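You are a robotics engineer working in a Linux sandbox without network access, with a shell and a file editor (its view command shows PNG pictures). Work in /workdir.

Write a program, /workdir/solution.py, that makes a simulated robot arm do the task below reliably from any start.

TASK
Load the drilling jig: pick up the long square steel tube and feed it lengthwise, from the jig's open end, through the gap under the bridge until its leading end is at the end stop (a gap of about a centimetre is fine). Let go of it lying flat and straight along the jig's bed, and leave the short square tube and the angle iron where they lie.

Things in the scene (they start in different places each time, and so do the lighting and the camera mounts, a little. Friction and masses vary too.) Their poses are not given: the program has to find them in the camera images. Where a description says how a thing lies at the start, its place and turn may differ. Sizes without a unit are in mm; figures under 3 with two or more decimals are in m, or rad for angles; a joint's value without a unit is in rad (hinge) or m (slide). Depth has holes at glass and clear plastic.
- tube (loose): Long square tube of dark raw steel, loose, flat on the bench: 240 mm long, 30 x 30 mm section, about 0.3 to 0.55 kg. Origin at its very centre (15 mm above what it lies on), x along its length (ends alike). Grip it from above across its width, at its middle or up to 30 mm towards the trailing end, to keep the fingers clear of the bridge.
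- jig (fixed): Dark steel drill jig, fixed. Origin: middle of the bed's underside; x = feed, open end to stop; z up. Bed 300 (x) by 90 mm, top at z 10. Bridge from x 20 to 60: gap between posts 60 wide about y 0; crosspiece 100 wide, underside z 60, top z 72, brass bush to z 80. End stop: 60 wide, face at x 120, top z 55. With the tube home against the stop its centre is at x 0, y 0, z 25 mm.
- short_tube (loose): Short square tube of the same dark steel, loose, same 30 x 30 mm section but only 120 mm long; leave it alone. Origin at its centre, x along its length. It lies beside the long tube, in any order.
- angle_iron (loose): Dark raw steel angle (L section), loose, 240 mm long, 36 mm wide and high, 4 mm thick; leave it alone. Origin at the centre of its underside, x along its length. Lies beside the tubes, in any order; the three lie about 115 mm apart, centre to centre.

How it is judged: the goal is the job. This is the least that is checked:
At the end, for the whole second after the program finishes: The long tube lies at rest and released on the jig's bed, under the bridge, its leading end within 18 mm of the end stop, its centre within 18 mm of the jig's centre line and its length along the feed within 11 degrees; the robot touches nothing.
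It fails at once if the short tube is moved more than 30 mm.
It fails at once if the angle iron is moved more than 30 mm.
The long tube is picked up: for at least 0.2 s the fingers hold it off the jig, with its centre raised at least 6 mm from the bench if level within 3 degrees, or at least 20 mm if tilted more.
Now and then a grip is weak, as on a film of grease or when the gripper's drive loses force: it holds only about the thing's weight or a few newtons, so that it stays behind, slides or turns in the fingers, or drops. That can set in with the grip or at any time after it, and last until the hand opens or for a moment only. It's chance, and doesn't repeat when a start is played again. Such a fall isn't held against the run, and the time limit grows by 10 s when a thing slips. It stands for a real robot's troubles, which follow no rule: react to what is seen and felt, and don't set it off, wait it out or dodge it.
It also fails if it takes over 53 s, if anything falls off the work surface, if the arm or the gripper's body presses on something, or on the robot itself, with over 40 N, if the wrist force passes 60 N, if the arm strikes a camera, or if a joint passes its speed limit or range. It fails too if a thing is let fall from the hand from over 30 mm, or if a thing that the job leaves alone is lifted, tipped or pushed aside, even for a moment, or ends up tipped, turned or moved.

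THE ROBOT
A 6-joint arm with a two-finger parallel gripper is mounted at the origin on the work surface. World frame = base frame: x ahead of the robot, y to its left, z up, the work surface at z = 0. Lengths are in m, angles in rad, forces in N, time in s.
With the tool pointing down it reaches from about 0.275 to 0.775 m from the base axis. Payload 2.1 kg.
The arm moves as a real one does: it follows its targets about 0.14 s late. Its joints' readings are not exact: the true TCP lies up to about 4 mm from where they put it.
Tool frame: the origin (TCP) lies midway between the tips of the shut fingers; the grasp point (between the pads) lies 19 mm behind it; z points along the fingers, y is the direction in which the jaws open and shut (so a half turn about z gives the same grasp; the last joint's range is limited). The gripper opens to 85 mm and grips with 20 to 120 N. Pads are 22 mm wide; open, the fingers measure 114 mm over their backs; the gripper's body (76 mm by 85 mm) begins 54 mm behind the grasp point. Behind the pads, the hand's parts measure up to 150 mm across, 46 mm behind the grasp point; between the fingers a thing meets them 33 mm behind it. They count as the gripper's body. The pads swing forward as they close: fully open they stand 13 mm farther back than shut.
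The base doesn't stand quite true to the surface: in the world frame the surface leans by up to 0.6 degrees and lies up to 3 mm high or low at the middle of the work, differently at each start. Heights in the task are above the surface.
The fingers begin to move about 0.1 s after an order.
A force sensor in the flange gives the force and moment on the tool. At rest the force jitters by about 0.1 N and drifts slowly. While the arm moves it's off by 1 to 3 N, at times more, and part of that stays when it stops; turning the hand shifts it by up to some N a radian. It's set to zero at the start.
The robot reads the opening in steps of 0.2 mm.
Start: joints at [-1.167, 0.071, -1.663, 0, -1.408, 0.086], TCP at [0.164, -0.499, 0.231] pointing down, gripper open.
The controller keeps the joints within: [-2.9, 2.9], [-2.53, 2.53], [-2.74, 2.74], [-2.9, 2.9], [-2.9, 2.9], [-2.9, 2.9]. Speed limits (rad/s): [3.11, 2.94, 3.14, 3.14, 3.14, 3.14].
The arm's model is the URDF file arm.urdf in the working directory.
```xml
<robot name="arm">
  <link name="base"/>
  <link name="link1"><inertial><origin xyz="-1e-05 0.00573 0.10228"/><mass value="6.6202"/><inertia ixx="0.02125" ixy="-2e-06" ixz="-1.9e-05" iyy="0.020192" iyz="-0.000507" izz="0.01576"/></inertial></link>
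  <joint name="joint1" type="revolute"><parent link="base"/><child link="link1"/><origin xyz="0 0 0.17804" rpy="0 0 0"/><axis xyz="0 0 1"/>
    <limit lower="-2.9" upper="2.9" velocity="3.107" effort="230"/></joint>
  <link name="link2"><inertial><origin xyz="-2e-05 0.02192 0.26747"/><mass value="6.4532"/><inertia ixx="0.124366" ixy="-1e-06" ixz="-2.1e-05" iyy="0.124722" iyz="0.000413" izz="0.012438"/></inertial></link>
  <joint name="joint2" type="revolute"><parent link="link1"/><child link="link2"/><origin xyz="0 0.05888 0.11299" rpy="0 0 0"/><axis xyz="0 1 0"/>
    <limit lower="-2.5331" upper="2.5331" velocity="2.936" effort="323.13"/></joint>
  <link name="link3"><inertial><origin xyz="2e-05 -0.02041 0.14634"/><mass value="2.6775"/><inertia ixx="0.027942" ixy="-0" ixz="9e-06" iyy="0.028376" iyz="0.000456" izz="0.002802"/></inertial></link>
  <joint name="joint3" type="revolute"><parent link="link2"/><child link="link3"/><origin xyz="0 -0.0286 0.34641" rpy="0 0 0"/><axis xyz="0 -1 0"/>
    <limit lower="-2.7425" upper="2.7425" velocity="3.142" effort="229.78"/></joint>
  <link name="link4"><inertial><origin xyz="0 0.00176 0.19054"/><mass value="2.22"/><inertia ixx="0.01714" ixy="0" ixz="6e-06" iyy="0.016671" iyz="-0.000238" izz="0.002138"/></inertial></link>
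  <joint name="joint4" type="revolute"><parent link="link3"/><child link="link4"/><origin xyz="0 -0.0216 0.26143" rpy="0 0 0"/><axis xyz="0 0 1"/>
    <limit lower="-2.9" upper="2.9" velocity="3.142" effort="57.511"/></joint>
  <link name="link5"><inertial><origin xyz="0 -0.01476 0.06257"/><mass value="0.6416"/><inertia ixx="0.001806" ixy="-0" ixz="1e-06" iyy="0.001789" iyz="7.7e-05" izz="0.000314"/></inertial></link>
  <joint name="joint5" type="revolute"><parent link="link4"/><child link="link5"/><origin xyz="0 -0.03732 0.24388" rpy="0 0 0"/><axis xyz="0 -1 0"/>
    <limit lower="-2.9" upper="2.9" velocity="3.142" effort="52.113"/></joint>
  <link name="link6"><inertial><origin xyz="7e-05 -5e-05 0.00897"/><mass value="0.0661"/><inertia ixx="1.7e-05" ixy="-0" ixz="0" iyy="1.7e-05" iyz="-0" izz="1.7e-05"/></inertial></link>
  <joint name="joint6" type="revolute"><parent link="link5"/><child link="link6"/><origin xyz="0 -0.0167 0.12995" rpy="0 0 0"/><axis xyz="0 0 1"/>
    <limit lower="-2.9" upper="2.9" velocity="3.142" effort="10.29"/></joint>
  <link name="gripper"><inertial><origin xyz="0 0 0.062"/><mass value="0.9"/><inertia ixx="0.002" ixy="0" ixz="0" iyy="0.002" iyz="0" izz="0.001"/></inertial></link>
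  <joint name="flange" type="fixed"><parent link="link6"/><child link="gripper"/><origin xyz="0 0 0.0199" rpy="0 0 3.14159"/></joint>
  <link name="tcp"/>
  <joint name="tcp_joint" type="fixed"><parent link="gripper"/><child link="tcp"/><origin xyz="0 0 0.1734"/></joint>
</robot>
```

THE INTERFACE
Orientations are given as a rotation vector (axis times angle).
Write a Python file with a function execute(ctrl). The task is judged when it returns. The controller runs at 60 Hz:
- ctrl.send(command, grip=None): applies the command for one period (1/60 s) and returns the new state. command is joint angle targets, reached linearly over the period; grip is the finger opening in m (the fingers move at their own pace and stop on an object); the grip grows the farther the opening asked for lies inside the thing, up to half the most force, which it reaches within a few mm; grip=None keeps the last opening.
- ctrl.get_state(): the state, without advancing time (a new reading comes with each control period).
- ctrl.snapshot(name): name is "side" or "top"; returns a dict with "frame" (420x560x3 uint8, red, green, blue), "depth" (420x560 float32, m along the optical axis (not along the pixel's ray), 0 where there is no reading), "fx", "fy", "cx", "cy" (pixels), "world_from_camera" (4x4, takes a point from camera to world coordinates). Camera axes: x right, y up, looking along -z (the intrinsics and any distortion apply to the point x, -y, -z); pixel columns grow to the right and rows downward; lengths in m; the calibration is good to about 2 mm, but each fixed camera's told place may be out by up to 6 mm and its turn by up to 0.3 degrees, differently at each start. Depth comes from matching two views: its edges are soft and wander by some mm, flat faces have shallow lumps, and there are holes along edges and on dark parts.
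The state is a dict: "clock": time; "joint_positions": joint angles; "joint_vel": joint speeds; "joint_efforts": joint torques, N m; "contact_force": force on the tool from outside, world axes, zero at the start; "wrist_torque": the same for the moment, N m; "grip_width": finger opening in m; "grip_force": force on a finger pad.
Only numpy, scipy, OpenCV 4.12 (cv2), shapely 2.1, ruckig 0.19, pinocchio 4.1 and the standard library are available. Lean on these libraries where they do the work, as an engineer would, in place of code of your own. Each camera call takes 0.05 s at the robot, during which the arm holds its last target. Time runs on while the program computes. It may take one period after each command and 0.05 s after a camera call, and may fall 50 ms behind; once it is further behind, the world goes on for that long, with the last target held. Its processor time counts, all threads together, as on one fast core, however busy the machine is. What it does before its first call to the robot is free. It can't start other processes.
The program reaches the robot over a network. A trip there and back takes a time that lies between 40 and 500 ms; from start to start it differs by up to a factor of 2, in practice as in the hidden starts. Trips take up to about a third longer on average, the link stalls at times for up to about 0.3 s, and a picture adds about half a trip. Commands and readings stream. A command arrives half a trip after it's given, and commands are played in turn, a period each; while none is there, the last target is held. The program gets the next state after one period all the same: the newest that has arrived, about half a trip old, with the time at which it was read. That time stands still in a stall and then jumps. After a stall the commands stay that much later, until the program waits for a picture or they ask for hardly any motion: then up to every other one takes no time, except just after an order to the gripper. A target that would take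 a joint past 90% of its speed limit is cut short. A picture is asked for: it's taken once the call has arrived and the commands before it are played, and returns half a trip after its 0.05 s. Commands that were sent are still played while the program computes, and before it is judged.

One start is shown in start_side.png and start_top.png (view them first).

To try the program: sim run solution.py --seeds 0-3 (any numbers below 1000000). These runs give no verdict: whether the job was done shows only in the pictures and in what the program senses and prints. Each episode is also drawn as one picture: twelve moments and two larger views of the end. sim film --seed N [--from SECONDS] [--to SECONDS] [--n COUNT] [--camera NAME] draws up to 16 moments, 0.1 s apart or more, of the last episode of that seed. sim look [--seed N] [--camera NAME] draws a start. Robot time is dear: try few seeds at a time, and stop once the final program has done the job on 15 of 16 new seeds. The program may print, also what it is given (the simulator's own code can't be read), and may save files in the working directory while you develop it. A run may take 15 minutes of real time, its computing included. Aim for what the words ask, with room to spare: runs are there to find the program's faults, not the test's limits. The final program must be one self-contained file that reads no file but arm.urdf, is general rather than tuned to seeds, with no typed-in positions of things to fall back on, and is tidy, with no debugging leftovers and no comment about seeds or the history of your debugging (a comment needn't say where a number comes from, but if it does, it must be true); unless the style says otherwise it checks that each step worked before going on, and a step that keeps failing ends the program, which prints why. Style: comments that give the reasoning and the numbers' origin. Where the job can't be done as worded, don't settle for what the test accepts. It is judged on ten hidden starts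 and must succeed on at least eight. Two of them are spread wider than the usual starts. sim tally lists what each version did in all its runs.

View /workdir/start_side.png

View /workdir/start_top.png

```bash
cd /workdir; ls -la; sim --help; sim run --help; cat arm.urdf | head -5; nproc; python3 -c "import matplotlib"
```

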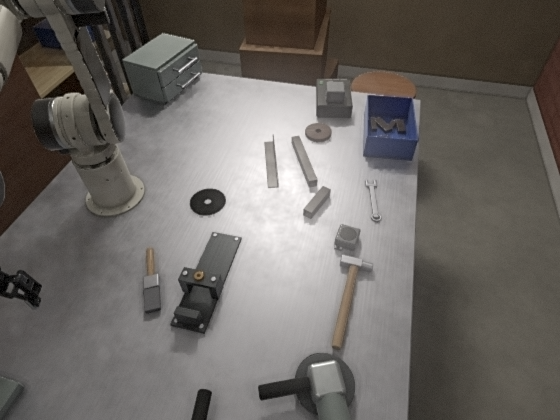

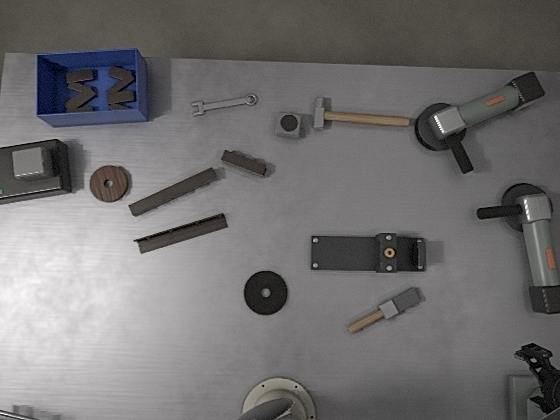

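```text
total 620
drwxr-xr-x  3 agent agent   4096 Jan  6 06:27 .
drwxr-xr-x 23 root  root    4096 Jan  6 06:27 ..
-rw-r--r--  1 agent agent   3038 Jan  1  1970 arm.urdf
drwxr-xr-x  2 agent agent   4096 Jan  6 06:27 pics
-rw-r--r--  1 agent agent 297335 Jan  1  1970 start_side.png
-rw-r--r--  1 agent agent 317396 Jan  1  1970 start_top.png
usage: sim [-h] {run,look,film,tally} ...

positional arguments:
  {run,look,film,tally}

options:
  -h, --help            show this help message and exit
usage: sim run [-h] [--seeds SEEDS] [--film] program

positional arguments:
  program

options:
  -h, --help     show this help message and exit
  --seeds SEEDS
  --film
<robot name="arm">
  <link name="base"/>
  <link name="link1"><inertial><origin xyz="-1e-05 0.00573 0.10228"/><mass value="6.6202"/><inertia ixx="0.02125" ixy="-2e-06" ixz="-1.9e-05" iyy="0.020192" iyz="-0.000507" izz="0.01576"/></inertial></link>
  <joint name="joint1" type="revolute"><parent link="base"/><child link="link1"/><origin xyz="0 0 0.17804" rpy="0 0 0"/><axis xyz="0 0 1"/>
    <limit lower="-2.9" upper="2.9" velocity="3.107" effort="230"/></joint>
4
Traceback (most recent call last):
  File "<string>", line 1, in <module>
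    import matplotlib
ModuleNotFoundError: No module named 'matplotlib'
```

```bash
cd /workdir; sim look --help; sim film --help; for s in 1 2 3 4 5 6; do sim look --seed $s --camera top; done; ls pics
cat > cap.py <<'E'
import numpy as np, pickle, time, os
def execute(ctrl):
    s=ctrl.get_state(); print(s)
    out=[]
    for n in ["top","side","top","side"]:
        out.append(ctrl.snapshot(n)); print(n, ctrl.get_state()["clock"])
    k=len([f for f in os.listdir('.') if f.startswith('cap_')])
    pickle.dump(out,open(f"cap_{k}_{int(abs(out[0]['world_from_camera'][0,3])*1e6)}.pkl","wb"))
    print({k:v for k,v in out[0].items() if k not in('frame','depth')})
    print({k:v for k,v in out[1].items() if k not in('frame','depth')})
E
sim run cap.py --seeds 0-3; ls
```

```text
usage: sim look [-h] [--seed SEED] [--camera CAMERA]

options:
  -h, --help       show this help message and exit
  --seed SEED
  --camera CAMERA
usage: sim film [-h] [--seed SEED] [--from START] [--to STOP] [--n N]
                [--camera CAMERA]

options:
  -h, --help       show this help message and exit
  --seed SEED
  --from START
  --to STOP
  --n N
  --camera CAMERA
picture: /workdir/pics/look_1.png
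picture: /workdir/pics/look_2.png
picture: /workdir/pics/look_3.png
picture: /workdir/pics/look_4.png
picture: /workdir/pics/look_5.png
picture: /workdir/pics/look_6.png
look_1.png
look_2.png
look_3.png
look_4.png
look_5.png
look_6.png
seed 0: ran (2.31 s)
  peaks (forces smoothed over 0.04 s; joint_speed as a share of its limit): {'wrist_N': 0.05, 'joint_speed': 0.0}
  printed:
    {'clock': 0.0, 'joint_positions': array([-1.16750963e+00,  7.06228505e-02, -1.66372602e+00,  7.43201338e-05,
           -1.40770824e+00,  8.64710785e-02]), 'joint_vel': array([ 0.00059087, -0.00068382, -0.00171347, -0.00028724, -0.00089195,
           -0.00012467]), 'joint_efforts': array([-2.38261186e-02, -2.77761242e+01,  2.13965355e+01, -8.52621254e-01,
           -7.94528283e-03,  2.48315844e-02]), 'contact_force': array([0., 0., 0.]), 'wrist_torque': array([-3.41022949e-05, -4.79830184e-04,  2.90254268e-04]), 'grip_force': 0.0, 'grip_width': 0.085417}
    top 0.175
    side 0.4417
    top 0.6833
    side 0.9333
    {'fx': 438.59893502712714, 'fy': 438.59893502712714, 'cx': 282.92592689331013, 'cy': 207.33693092578545, 'world_from_camera': array([[-0.00730924,  0.98642211, -0.16406705,  0.35525556],
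           [-0.99996626, -0.00782505, -0.00249779,  0.00313441],
           [-0.00374771,  0.16404326,  0.98644603,  1.17205138],
           [ 0.        ,  0.        ,  0.        ,  1.        ]])}
    {'fx': 389.0053098611608, 'fy': 389.0053098611608, 'cx': 282.49427189158246, 'cy': 211.39923658251175, 'world_from_camera': array([[ 0.96014524, -0.21454751,  0.17913816,  0.74604723],
           [ 0.27940789,  0.72017677, -0.63504067, -0.71246845],
           [ 0.00723526,  0.65978389,  0.75142056,  0.89847979],
           [ 0.        ,  0.        ,  0.        ,  1.        ]])}
seed 1: ran (2.49 s)
  peaks (forces smoothed over 0.04 s; joint_speed as a share of its limit): {'wrist_N': 0.04, 'joint_speed': 0.0}
  printed:
    {'clock': 0.0, 'joint_positions': array([-1.16750133e+00,  7.06353844e-02, -1.66333107e+00,  5.88940933e-05,
           -1.40770396e+00,  8.65066554e-02]), 'joint_vel': array([-4.15775071e-04,  5.39867558e-06, -9.10963816e-04, -4.20912191e-04,
            2.06742762e-03,  1.16532434e-03]), 'joint_efforts': array([  0.24569546, -27.94115213,  24.01164973,  -0.82127593,
             0.05483921,   0.05781648]), 'contact_force': array([0., 0., 0.]), 'wrist_torque': array([0.0055615 , 0.00370746, 0.00209564]), 'grip_force': 0.0, 'grip_width': 0.085417}
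    top 0.2167
    side 0.5083
    top 0.8
    side 1.0917
    {'fx': 438.59893502712714, 'fy': 438.59893502712714, 'cx': 282.92592689331013, 'cy': 207.33693092578545, 'world_from_camera': array([[-1.99249660e-02,  9.86166042e-01, -1.64558604e-01,
             3.47414852e-01],
           [-9.99795369e-01, -2.02284667e-02, -1.68561440e-04,
             2.08837525e-02],
           [-3.49499782e-03,  1.64521572e-01,  9.86367293e-01,
             1.19193329e+00],
           [ 0.00000000e+00,  0.00000000e+00,  0.00000000e+00,
             1.00000000e+00]])}
    {'fx': 389.0053098611608, 'fy': 389.0053098611608, 'cx': 282.49427189158246, 'cy': 211.39923658251175, 'world_from_camera': array([[ 0.96705102, -0.17561804,  0.18431121,  0.75302588],
           [ 0.25311811,  0.74080424, -0.622206  , -0.69262629],
           [-0.02726793,  0.64835745,  0.7608476 ,  0.91279418],
           [ 0.        ,  0.        ,  0.        ,  1.        ]])}
seed 2: ran (2.67 s)
  peaks (forces smoothed over 0.04 s; joint_speed as a share of its limit): {'wrist_N': 0.04, 'joint_speed': 0.0}
  printed:
    {'clock': 0.0, 'joint_positions': array([-1.16747705e+00,  7.06369917e-02, -1.66332314e+00,  7.38125035e-05,
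           -1.40771983e+00,  8.65174390e-02]), 'joint_vel': array([-4.14413025e-04, -8.06039583e-04,  6.47299494e-04,  4.44310165e-05,
            8.25029126e-04, -1.13775724e-03]), 'joint_efforts': array([-7.99929116e-02, -2.78978830e+01,  2.39961416e+01, -8.59290351e-01,
           -1.13008805e-03, -4.46451347e-02]), 'contact_force': array([0., 0., 0.]), 'wrist_torque': array([-8.53754067e-05,  8.07965124e-04,  6.09281210e-04]), 'grip_force': 0.0, 'grip_width': 0.085417}
    top 0.275
    side 0.6
    top 0.9167
    side 1.275
    {'fx': 438.59893502712714, 'fy': 438.59893502712714, 'cx': 282.92592689331013, 'cy': 207.33693092578545, 'world_from_camera': array([[ 0.01438307,  0.98534925, -0.16994114,  0.34687389],
           [-0.9996859 ,  0.01765943,  0.01778353,  0.02889271],
           [ 0.02052406,  0.16963198,  0.98529374,  1.1949557 ],
           [ 0.        ,  0.        ,  0.        ,  1.        ]])}
    {'fx': 389.0053098611608, 'fy': 389.0053098611608, 'cx': 282.49427189158246, 'cy': 211.39923658251175, 'world_from_camera': array([[ 0.96205621, -0.22044964,  0.16077874,  0.74009299],
           [ 0.27247682,  0.74536137, -0.60843472, -0.6956715 ],
           [ 0.01429095,  0.62915688,  0.77714696,  0.93090301],
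           [ 0.        ,  0.        ,  0.        ,  1.        ]])}
seed 3: ran (2.44 s)
  peaks (forces smoothed over 0.04 s; joint_speed as a share of its limit): {'wrist_N': 0.05, 'joint_speed': 0.0}
  printed:
    {'clock': 0.0, 'joint_positions': array([-1.16748802e+00,  7.06317510e-02, -1.66374938e+00,  7.33314760e-05,
           -1.40768437e+00,  8.64995237e-02]), 'joint_vel': array([-0.00026561,  0.00072993, -0.00019944,  0.00053007,  0.0003166 ,
           -0.00040896]), 'joint_efforts': array([-2.39135767e-01, -2.82196081e+01,  2.13435310e+01, -8.01913638e-01,
            1.17073736e-02, -8.81949915e-03]), 'contact_force': array([0., 0., 0.]), 'wrist_torque': array([-0.00437826,  0.00068576,  0.00333766]), 'grip_force': 0.0, 'grip_width': 0.085417}
    top 0.2083
    side 0.4833
    top 0.7333
    side 1.0667
    {'fx': 438.59893502712714, 'fy': 438.59893502712714, 'cx': 282.92592689331013, 'cy': 207.33693092578545, 'world_from_camera': array([[ 0.02329314,  0.98871655, -0.14797643,  0.35015032],
           [-0.9996824 ,  0.02161126, -0.01296374,  0.01694915],
           [-0.0096195 ,  0.1482314 ,  0.98890592,  1.19255532],
           [ 0.        ,  0.        ,  0.        ,  1.        ]])}
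    {'fx': 389.0053098611608, 'fy': 389.0053098611608, 'cx': 282.49427189158246, 'cy': 211.39923658251175, 'world_from_camera': array([[ 0.96033797, -0.22271168,  0.1677811 ,  0.71651172],
           [ 0.27839568,  0.73191132, -0.62193381, -0.68619007],
           [ 0.01571104,  0.64397619,  0.7648842 ,  0.89805902],
           [ 0.        ,  0.        ,  0.        ,  1.        ]])}
4 run
arm.urdf
cap.py
cap_0_350150.pkl
cap_1_346873.pkl
cap_2_347414.pkl
cap_3_355255.pkl
pics
start_side.png
start_top.png
```

```bash
cd /workdir; mkdir -p dev; mv cap* dev/; for s in 7 8 9 10 11 12; do sim look --seed $s --camera top >/dev/null; done; python3 -c "
import cv2,numpy as np
im=[cv2.imread(f'pics/look_{i}.png') for i in range(1,13)]
print(im[0].shape)
cv2.imwrite('dev/m.png',np.vstack([np.hstack(im[i:i+3]) for i in range(0,12,3)]))
import pickle,glob
rows=[]
for f in sorted(glob.glob('dev/cap_*.pkl')):
    o=pickle.load(open(f,'rb')); r=[]
    for s in o[:2]:
        d=s['depth'];v,u=np.mgrid[:420,:560]
        P=np.stack([(u-s['cx'])/s['fx']*d,-(v-s['cy'])/s['fy']*d,-d],-1)@s['world_from_camera'][:3,:3].T+s['world_from_camera'][:3,3]
        c=cv2.applyColorMap(np.clip((P[...,2]+.015)/.075*255,0,255).astype('u1'),cv2.COLORMAP_TURBO);c[d==0]=0
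        r+=[s['frame'][...,::-1],c]
    rows.append(np.hstack(r))
cv2.imwrite('dev/d.png',np.vstack(rows))
"
```

View /workdir/dev/m.png

View /workdir/dev/d.png

```text
(420, 560, 3)
```

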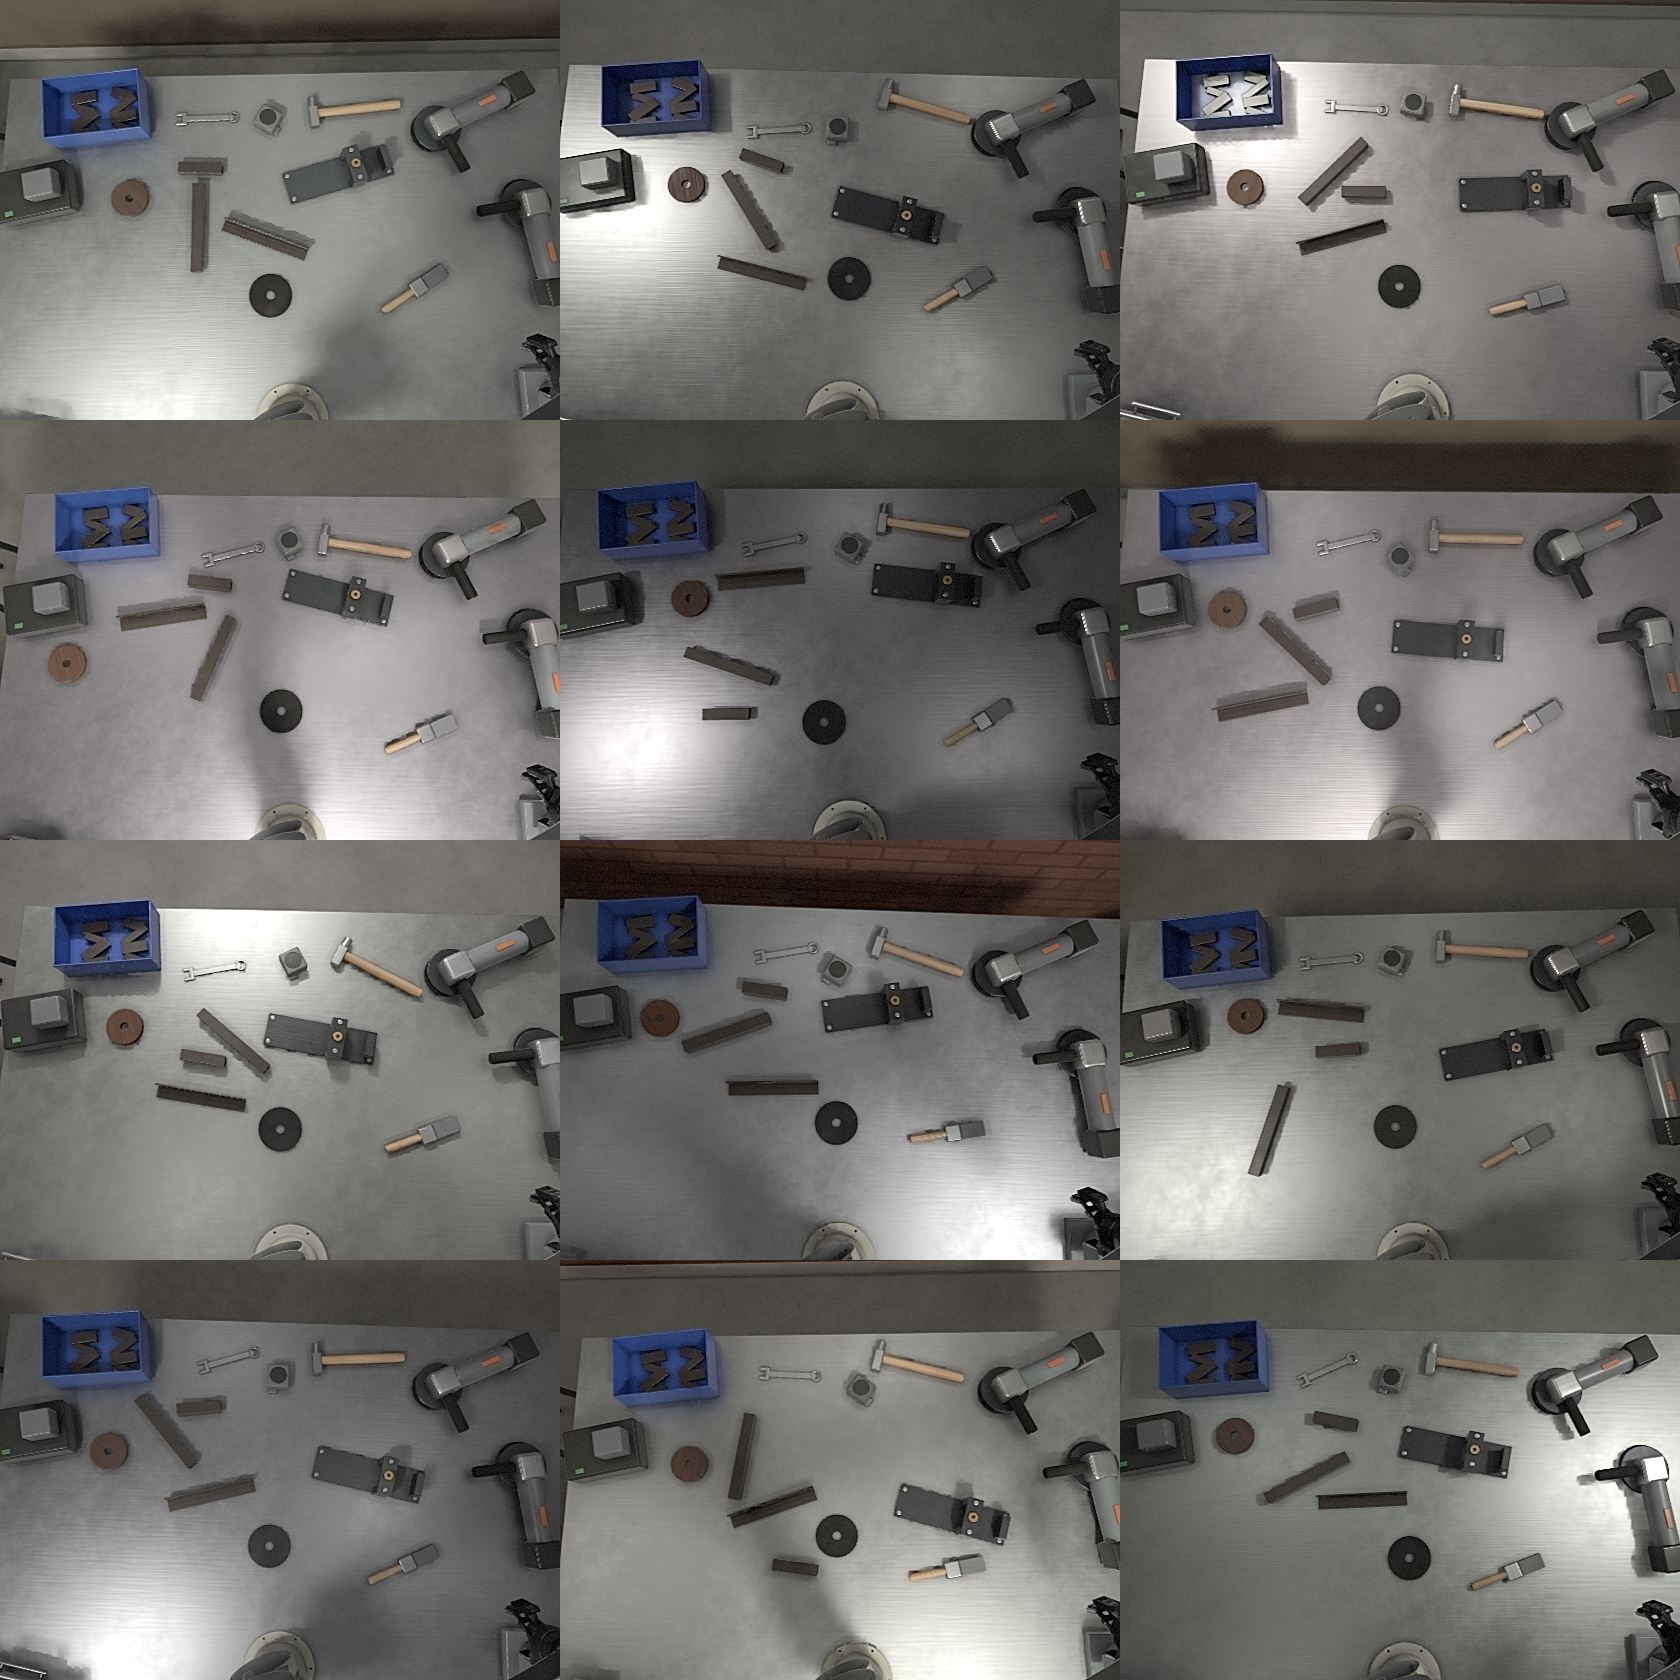

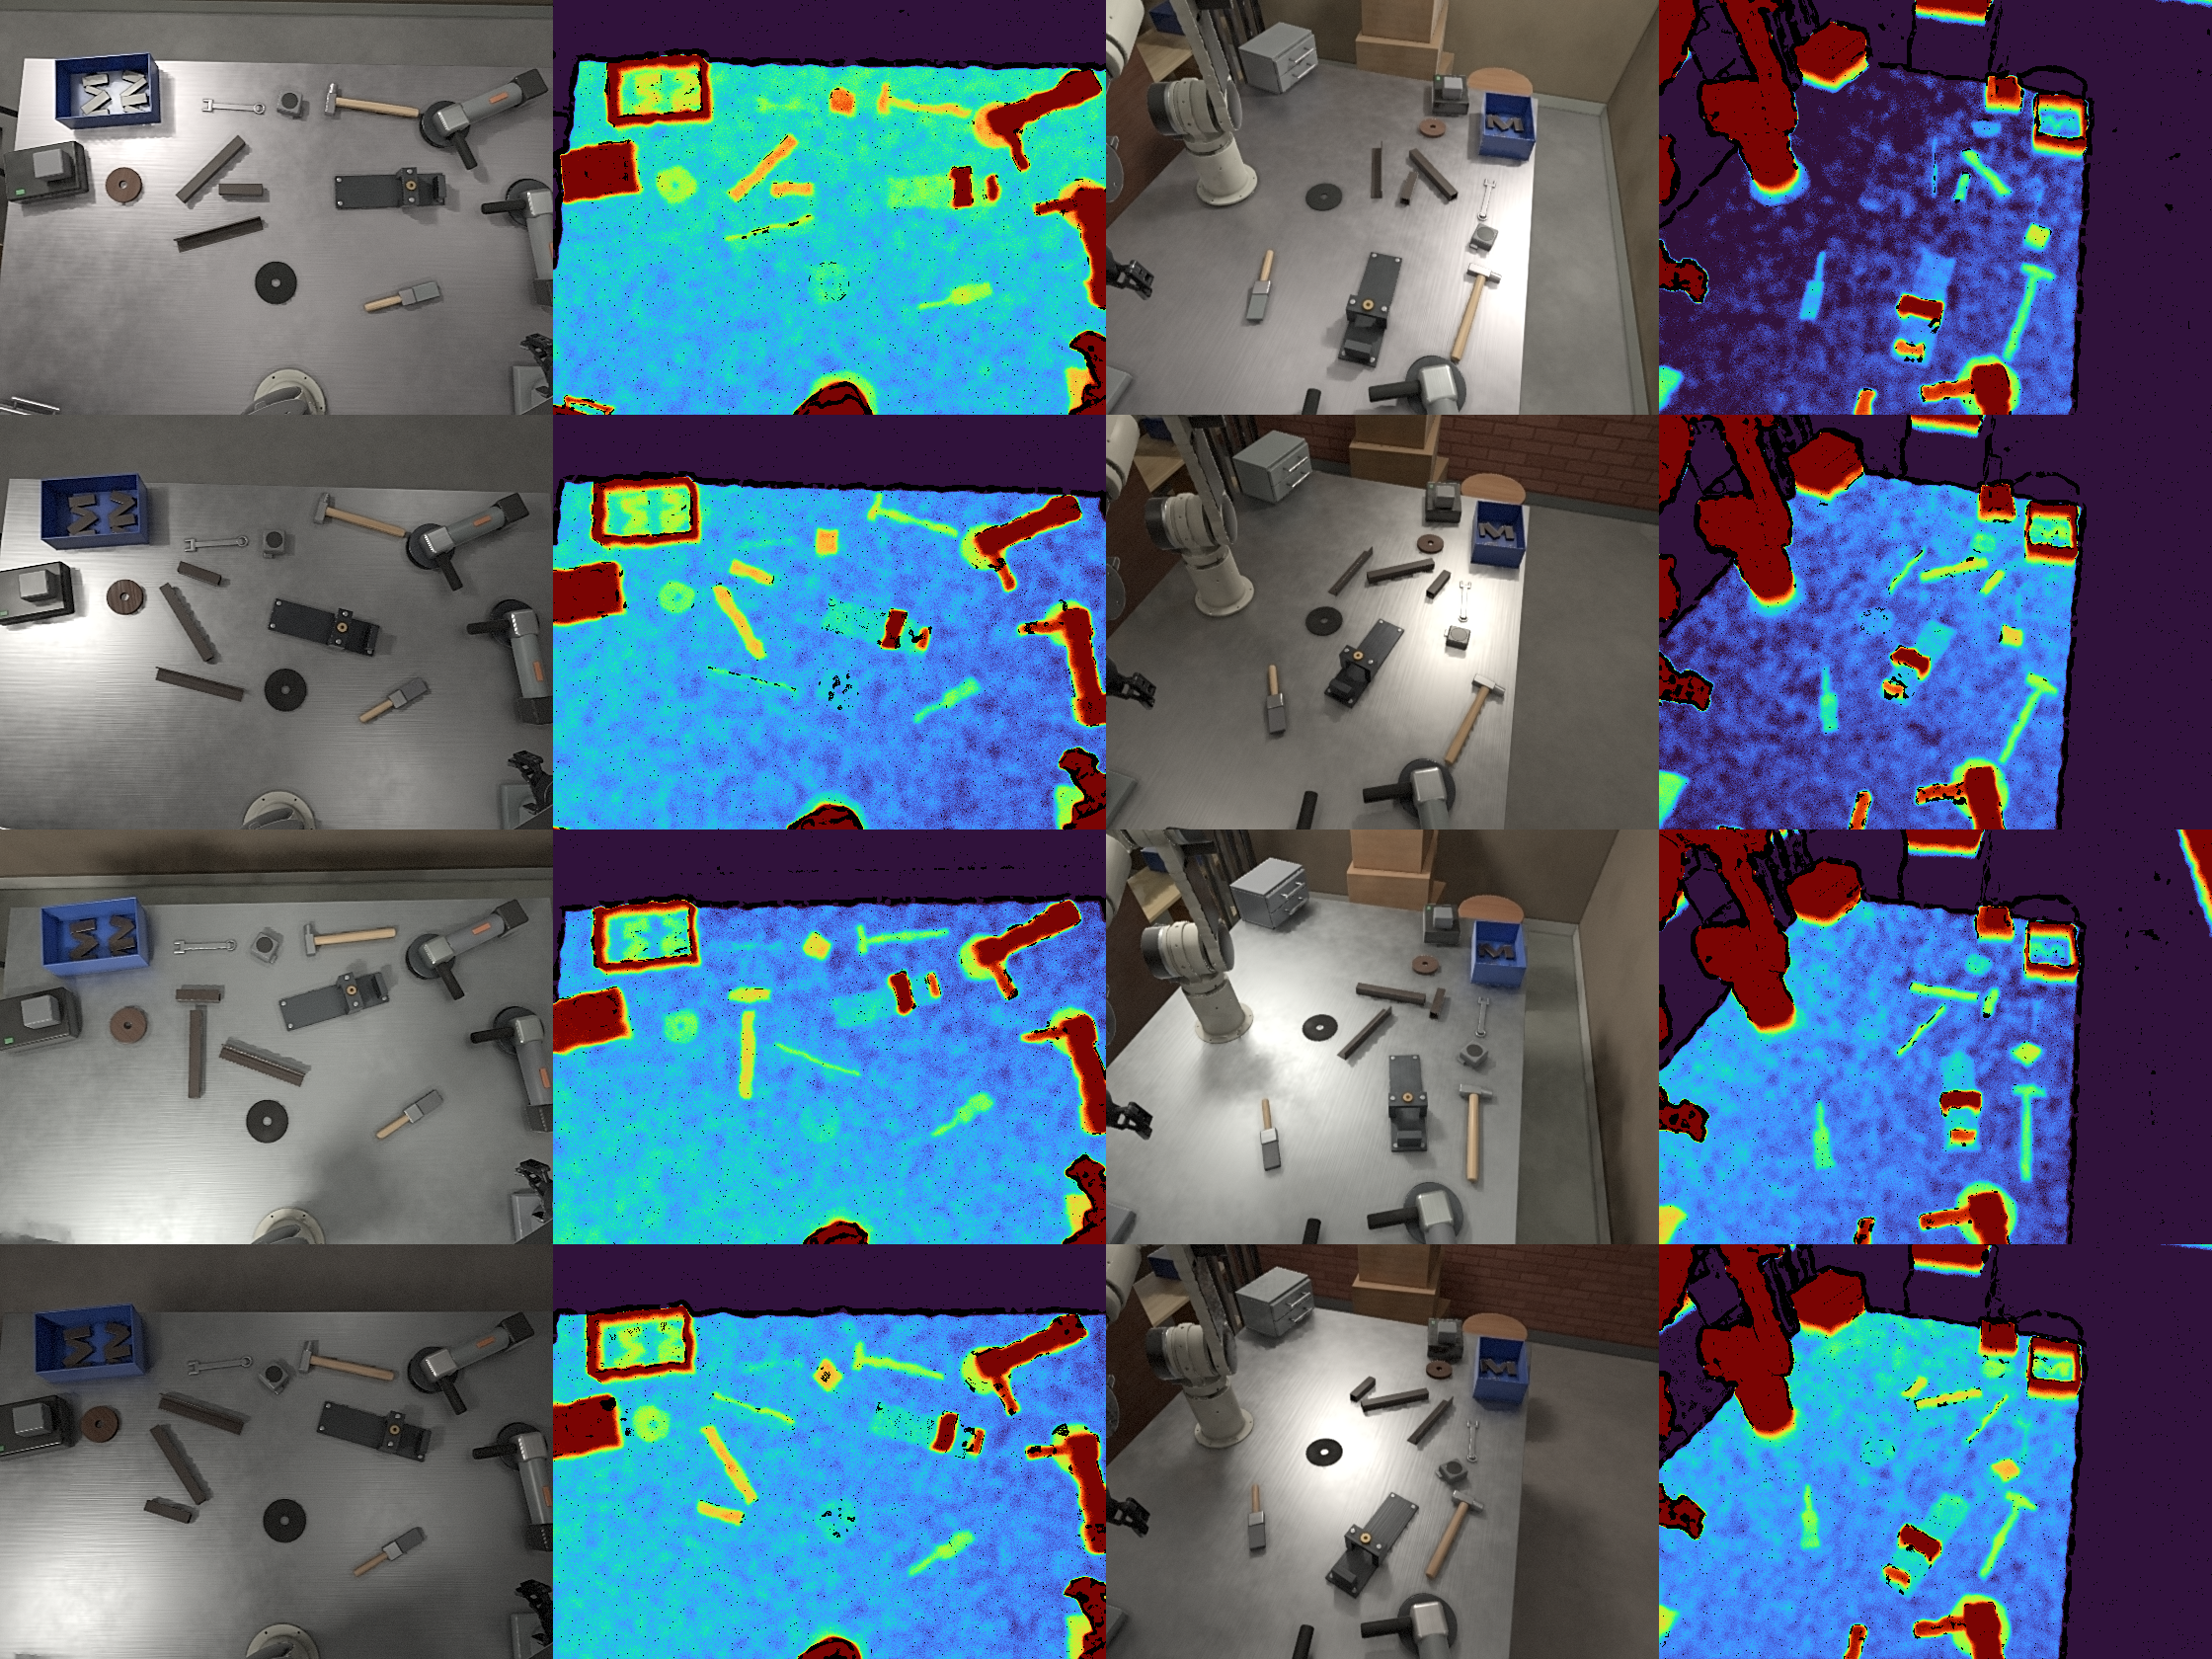

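```bash
cd /workdir; cat > dev/cap.py <<'E'
import numpy as np, pickle
def execute(ctrl):
    out=[ctrl.snapshot(n) for n in ["top","side"]]
    f=f"dev/cap_x_{int(abs(out[0]['world_from_camera'][0,3])*1e6)}.pkl"
    pickle.dump(out,open(f,"wb")); print(f, ctrl.get_state()['clock'])
E
sim run dev/cap.py --seeds 4-15 | grep dev/
cat > dev/a.py <<'E'
import cv2,numpy as np,pickle,glob
def pts(s):
    d=s['depth'];v,u=np.mgrid[:420,:560]
    return np.stack([(u-s['cx'])/s['fx']*d,-(v-s['cy'])/s['fy']*d,-d],-1)@s['world_from_camera'][:3,:3].T+s['world_from_camera'][:3,3]
rows=[]
for f in sorted(glob.glob('dev/cap_*.pkl')):
    o=pickle.load(open(f,'rb')); r=[];t=''
    for s in o[:2]:
        P=pts(s);m=(s['depth']>0)&(P[...,0]>.2)&(P[...,0]<.8)&(abs(P[...,1])<.5)&(abs(P[...,2])<.03)
        Q=P[m];A=np.c_[Q[:,0]-.5,Q[:,1],np.ones(len(Q))];k=np.ones(len(Q),bool)
        for th in(.01,.006,.005,.005):
            c=np.linalg.lstsq(A[k],Q[k,2],rcond=None)[0];e=Q[:,2]-A@c;k=abs(e)<th
        t+=f" | {np.degrees(c[0]):5.2f} {np.degrees(c[1]):5.2f} {c[2]*1e3:5.1f} sd {e[k].std()*1e3:.1f}"
    if len(o)>2: 
        m=(o[0]['depth']>0)&(o[2]['depth']>0)&(o[0]['depth']<1.3); d=(o[0]['depth']-o[2]['depth'])*m; t+=f" rep {np.median(abs(d[m]))*1480:.1f} blur {np.median(abs(cv2.blur(d,(5,5))[m]))*1480:.1f}"
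    print(f,t)
for f in sorted(glob.glob('dev/cap_*.pkl'))[:3]:
    s=pickle.load(open(f,'rb'))[0];P=pts(s)
    c=cv2.applyColorMap(np.clip((P[...,2]+.015)/.1*255,0,255).astype('u1'),cv2.COLORMAP_TURBO);c[s['depth']==0]=0
    rows.append(np.hstack([cv2.resize(i[125:300,130:460],None,fx=3,fy=3,interpolation=cv2.INTER_CUBIC) for i in (s['frame'][...,::-1],c)]))
cv2.imwrite('dev/d.png',np.vstack(rows))
E
python3 dev/a.py
```

View /workdir/dev/d.png

```text
    dev/cap_x_345633.pkl 0.5167
    dev/cap_x_347718.pkl 0.7917
    dev/cap_x_383119.pkl 0.4917
    dev/cap_x_328840.pkl 0.45
    dev/cap_x_373629.pkl 0.775
    dev/cap_x_355950.pkl 0.4417
    dev/cap_x_382528.pkl 0.425
    dev/cap_x_339850.pkl 0.675
    dev/cap_x_349356.pkl 0.5083
    dev/cap_x_378796.pkl 0.5167
    dev/cap_x_363221.pkl 0.5333
    dev/cap_x_342829.pkl 0.525
dev/cap_0_350150.pkl  |  0.58 -0.05   7.4 sd 2.4 |  0.62 -0.11 -11.4 sd 2.3 rep 3.8 blur 1.8
dev/cap_1_346873.pkl  |  0.28  0.42   0.4 sd 2.5 |  0.36  0.54  -4.2 sd 2.4 rep 3.8 blur 1.9
dev/cap_2_347414.pkl  | -0.57  0.31   0.4 sd 2.5 | -0.58 -0.02  -3.9 sd 2.3 rep 3.8 blur 1.9
dev/cap_3_355255.pkl  |  0.05  0.38   1.7 sd 2.4 | -0.26  0.52   1.3 sd 2.3 rep 3.7 blur 1.8
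dev/cap_x_328840.pkl  |  0.53  0.44  -4.0 sd 2.4 |  0.27  0.46   3.6 sd 2.3
dev/cap_x_339850.pkl  |  0.01 -0.26   5.2 sd 2.4 |  0.17 -0.03   4.8 sd 2.4
dev/cap_x_342829.pkl  |  0.01  0.55   1.2 sd 2.5 | -0.04  0.45   1.6 sd 2.4
dev/cap_x_345633.pkl  | -0.34 -0.11   1.5 sd 2.4 | -0.46  0.09   3.4 sd 2.4
dev/cap_x_347718.pkl  |  0.11  0.52   0.2 sd 2.4 |  0.05  0.72   5.3 sd 2.3
dev/cap_x_349356.pkl  |  0.55 -0.10   3.0 sd 2.4 |  0.27 -0.27   3.8 sd 2.4
dev/cap_x_355950.pkl  | -0.36 -0.22  -0.2 sd 2.5 | -0.59  0.03   1.0 sd 2.3
dev/cap_x_363221.pkl  |  0.20 -0.29   2.6 sd 2.4 |  0.34 -0.28   1.4 sd 2.3
dev/cap_x_373629.pkl  | -0.20 -0.05  -3.8 sd 2.4 | -0.34 -0.14   3.1 sd 2.4
dev/cap_x_378796.pkl  | -0.05  0.15   1.8 sd 2.4 | -0.63  0.21   0.3 sd 2.4
dev/cap_x_382528.pkl  | -0.46  0.45  -4.6 sd 2.4 | -0.51  0.50   8.2 sd 2.3
dev/cap_x_383119.pkl  | -0.37 -0.11   5.7 sd 2.4 | -0.15  0.07   1.5 sd 2.3
```

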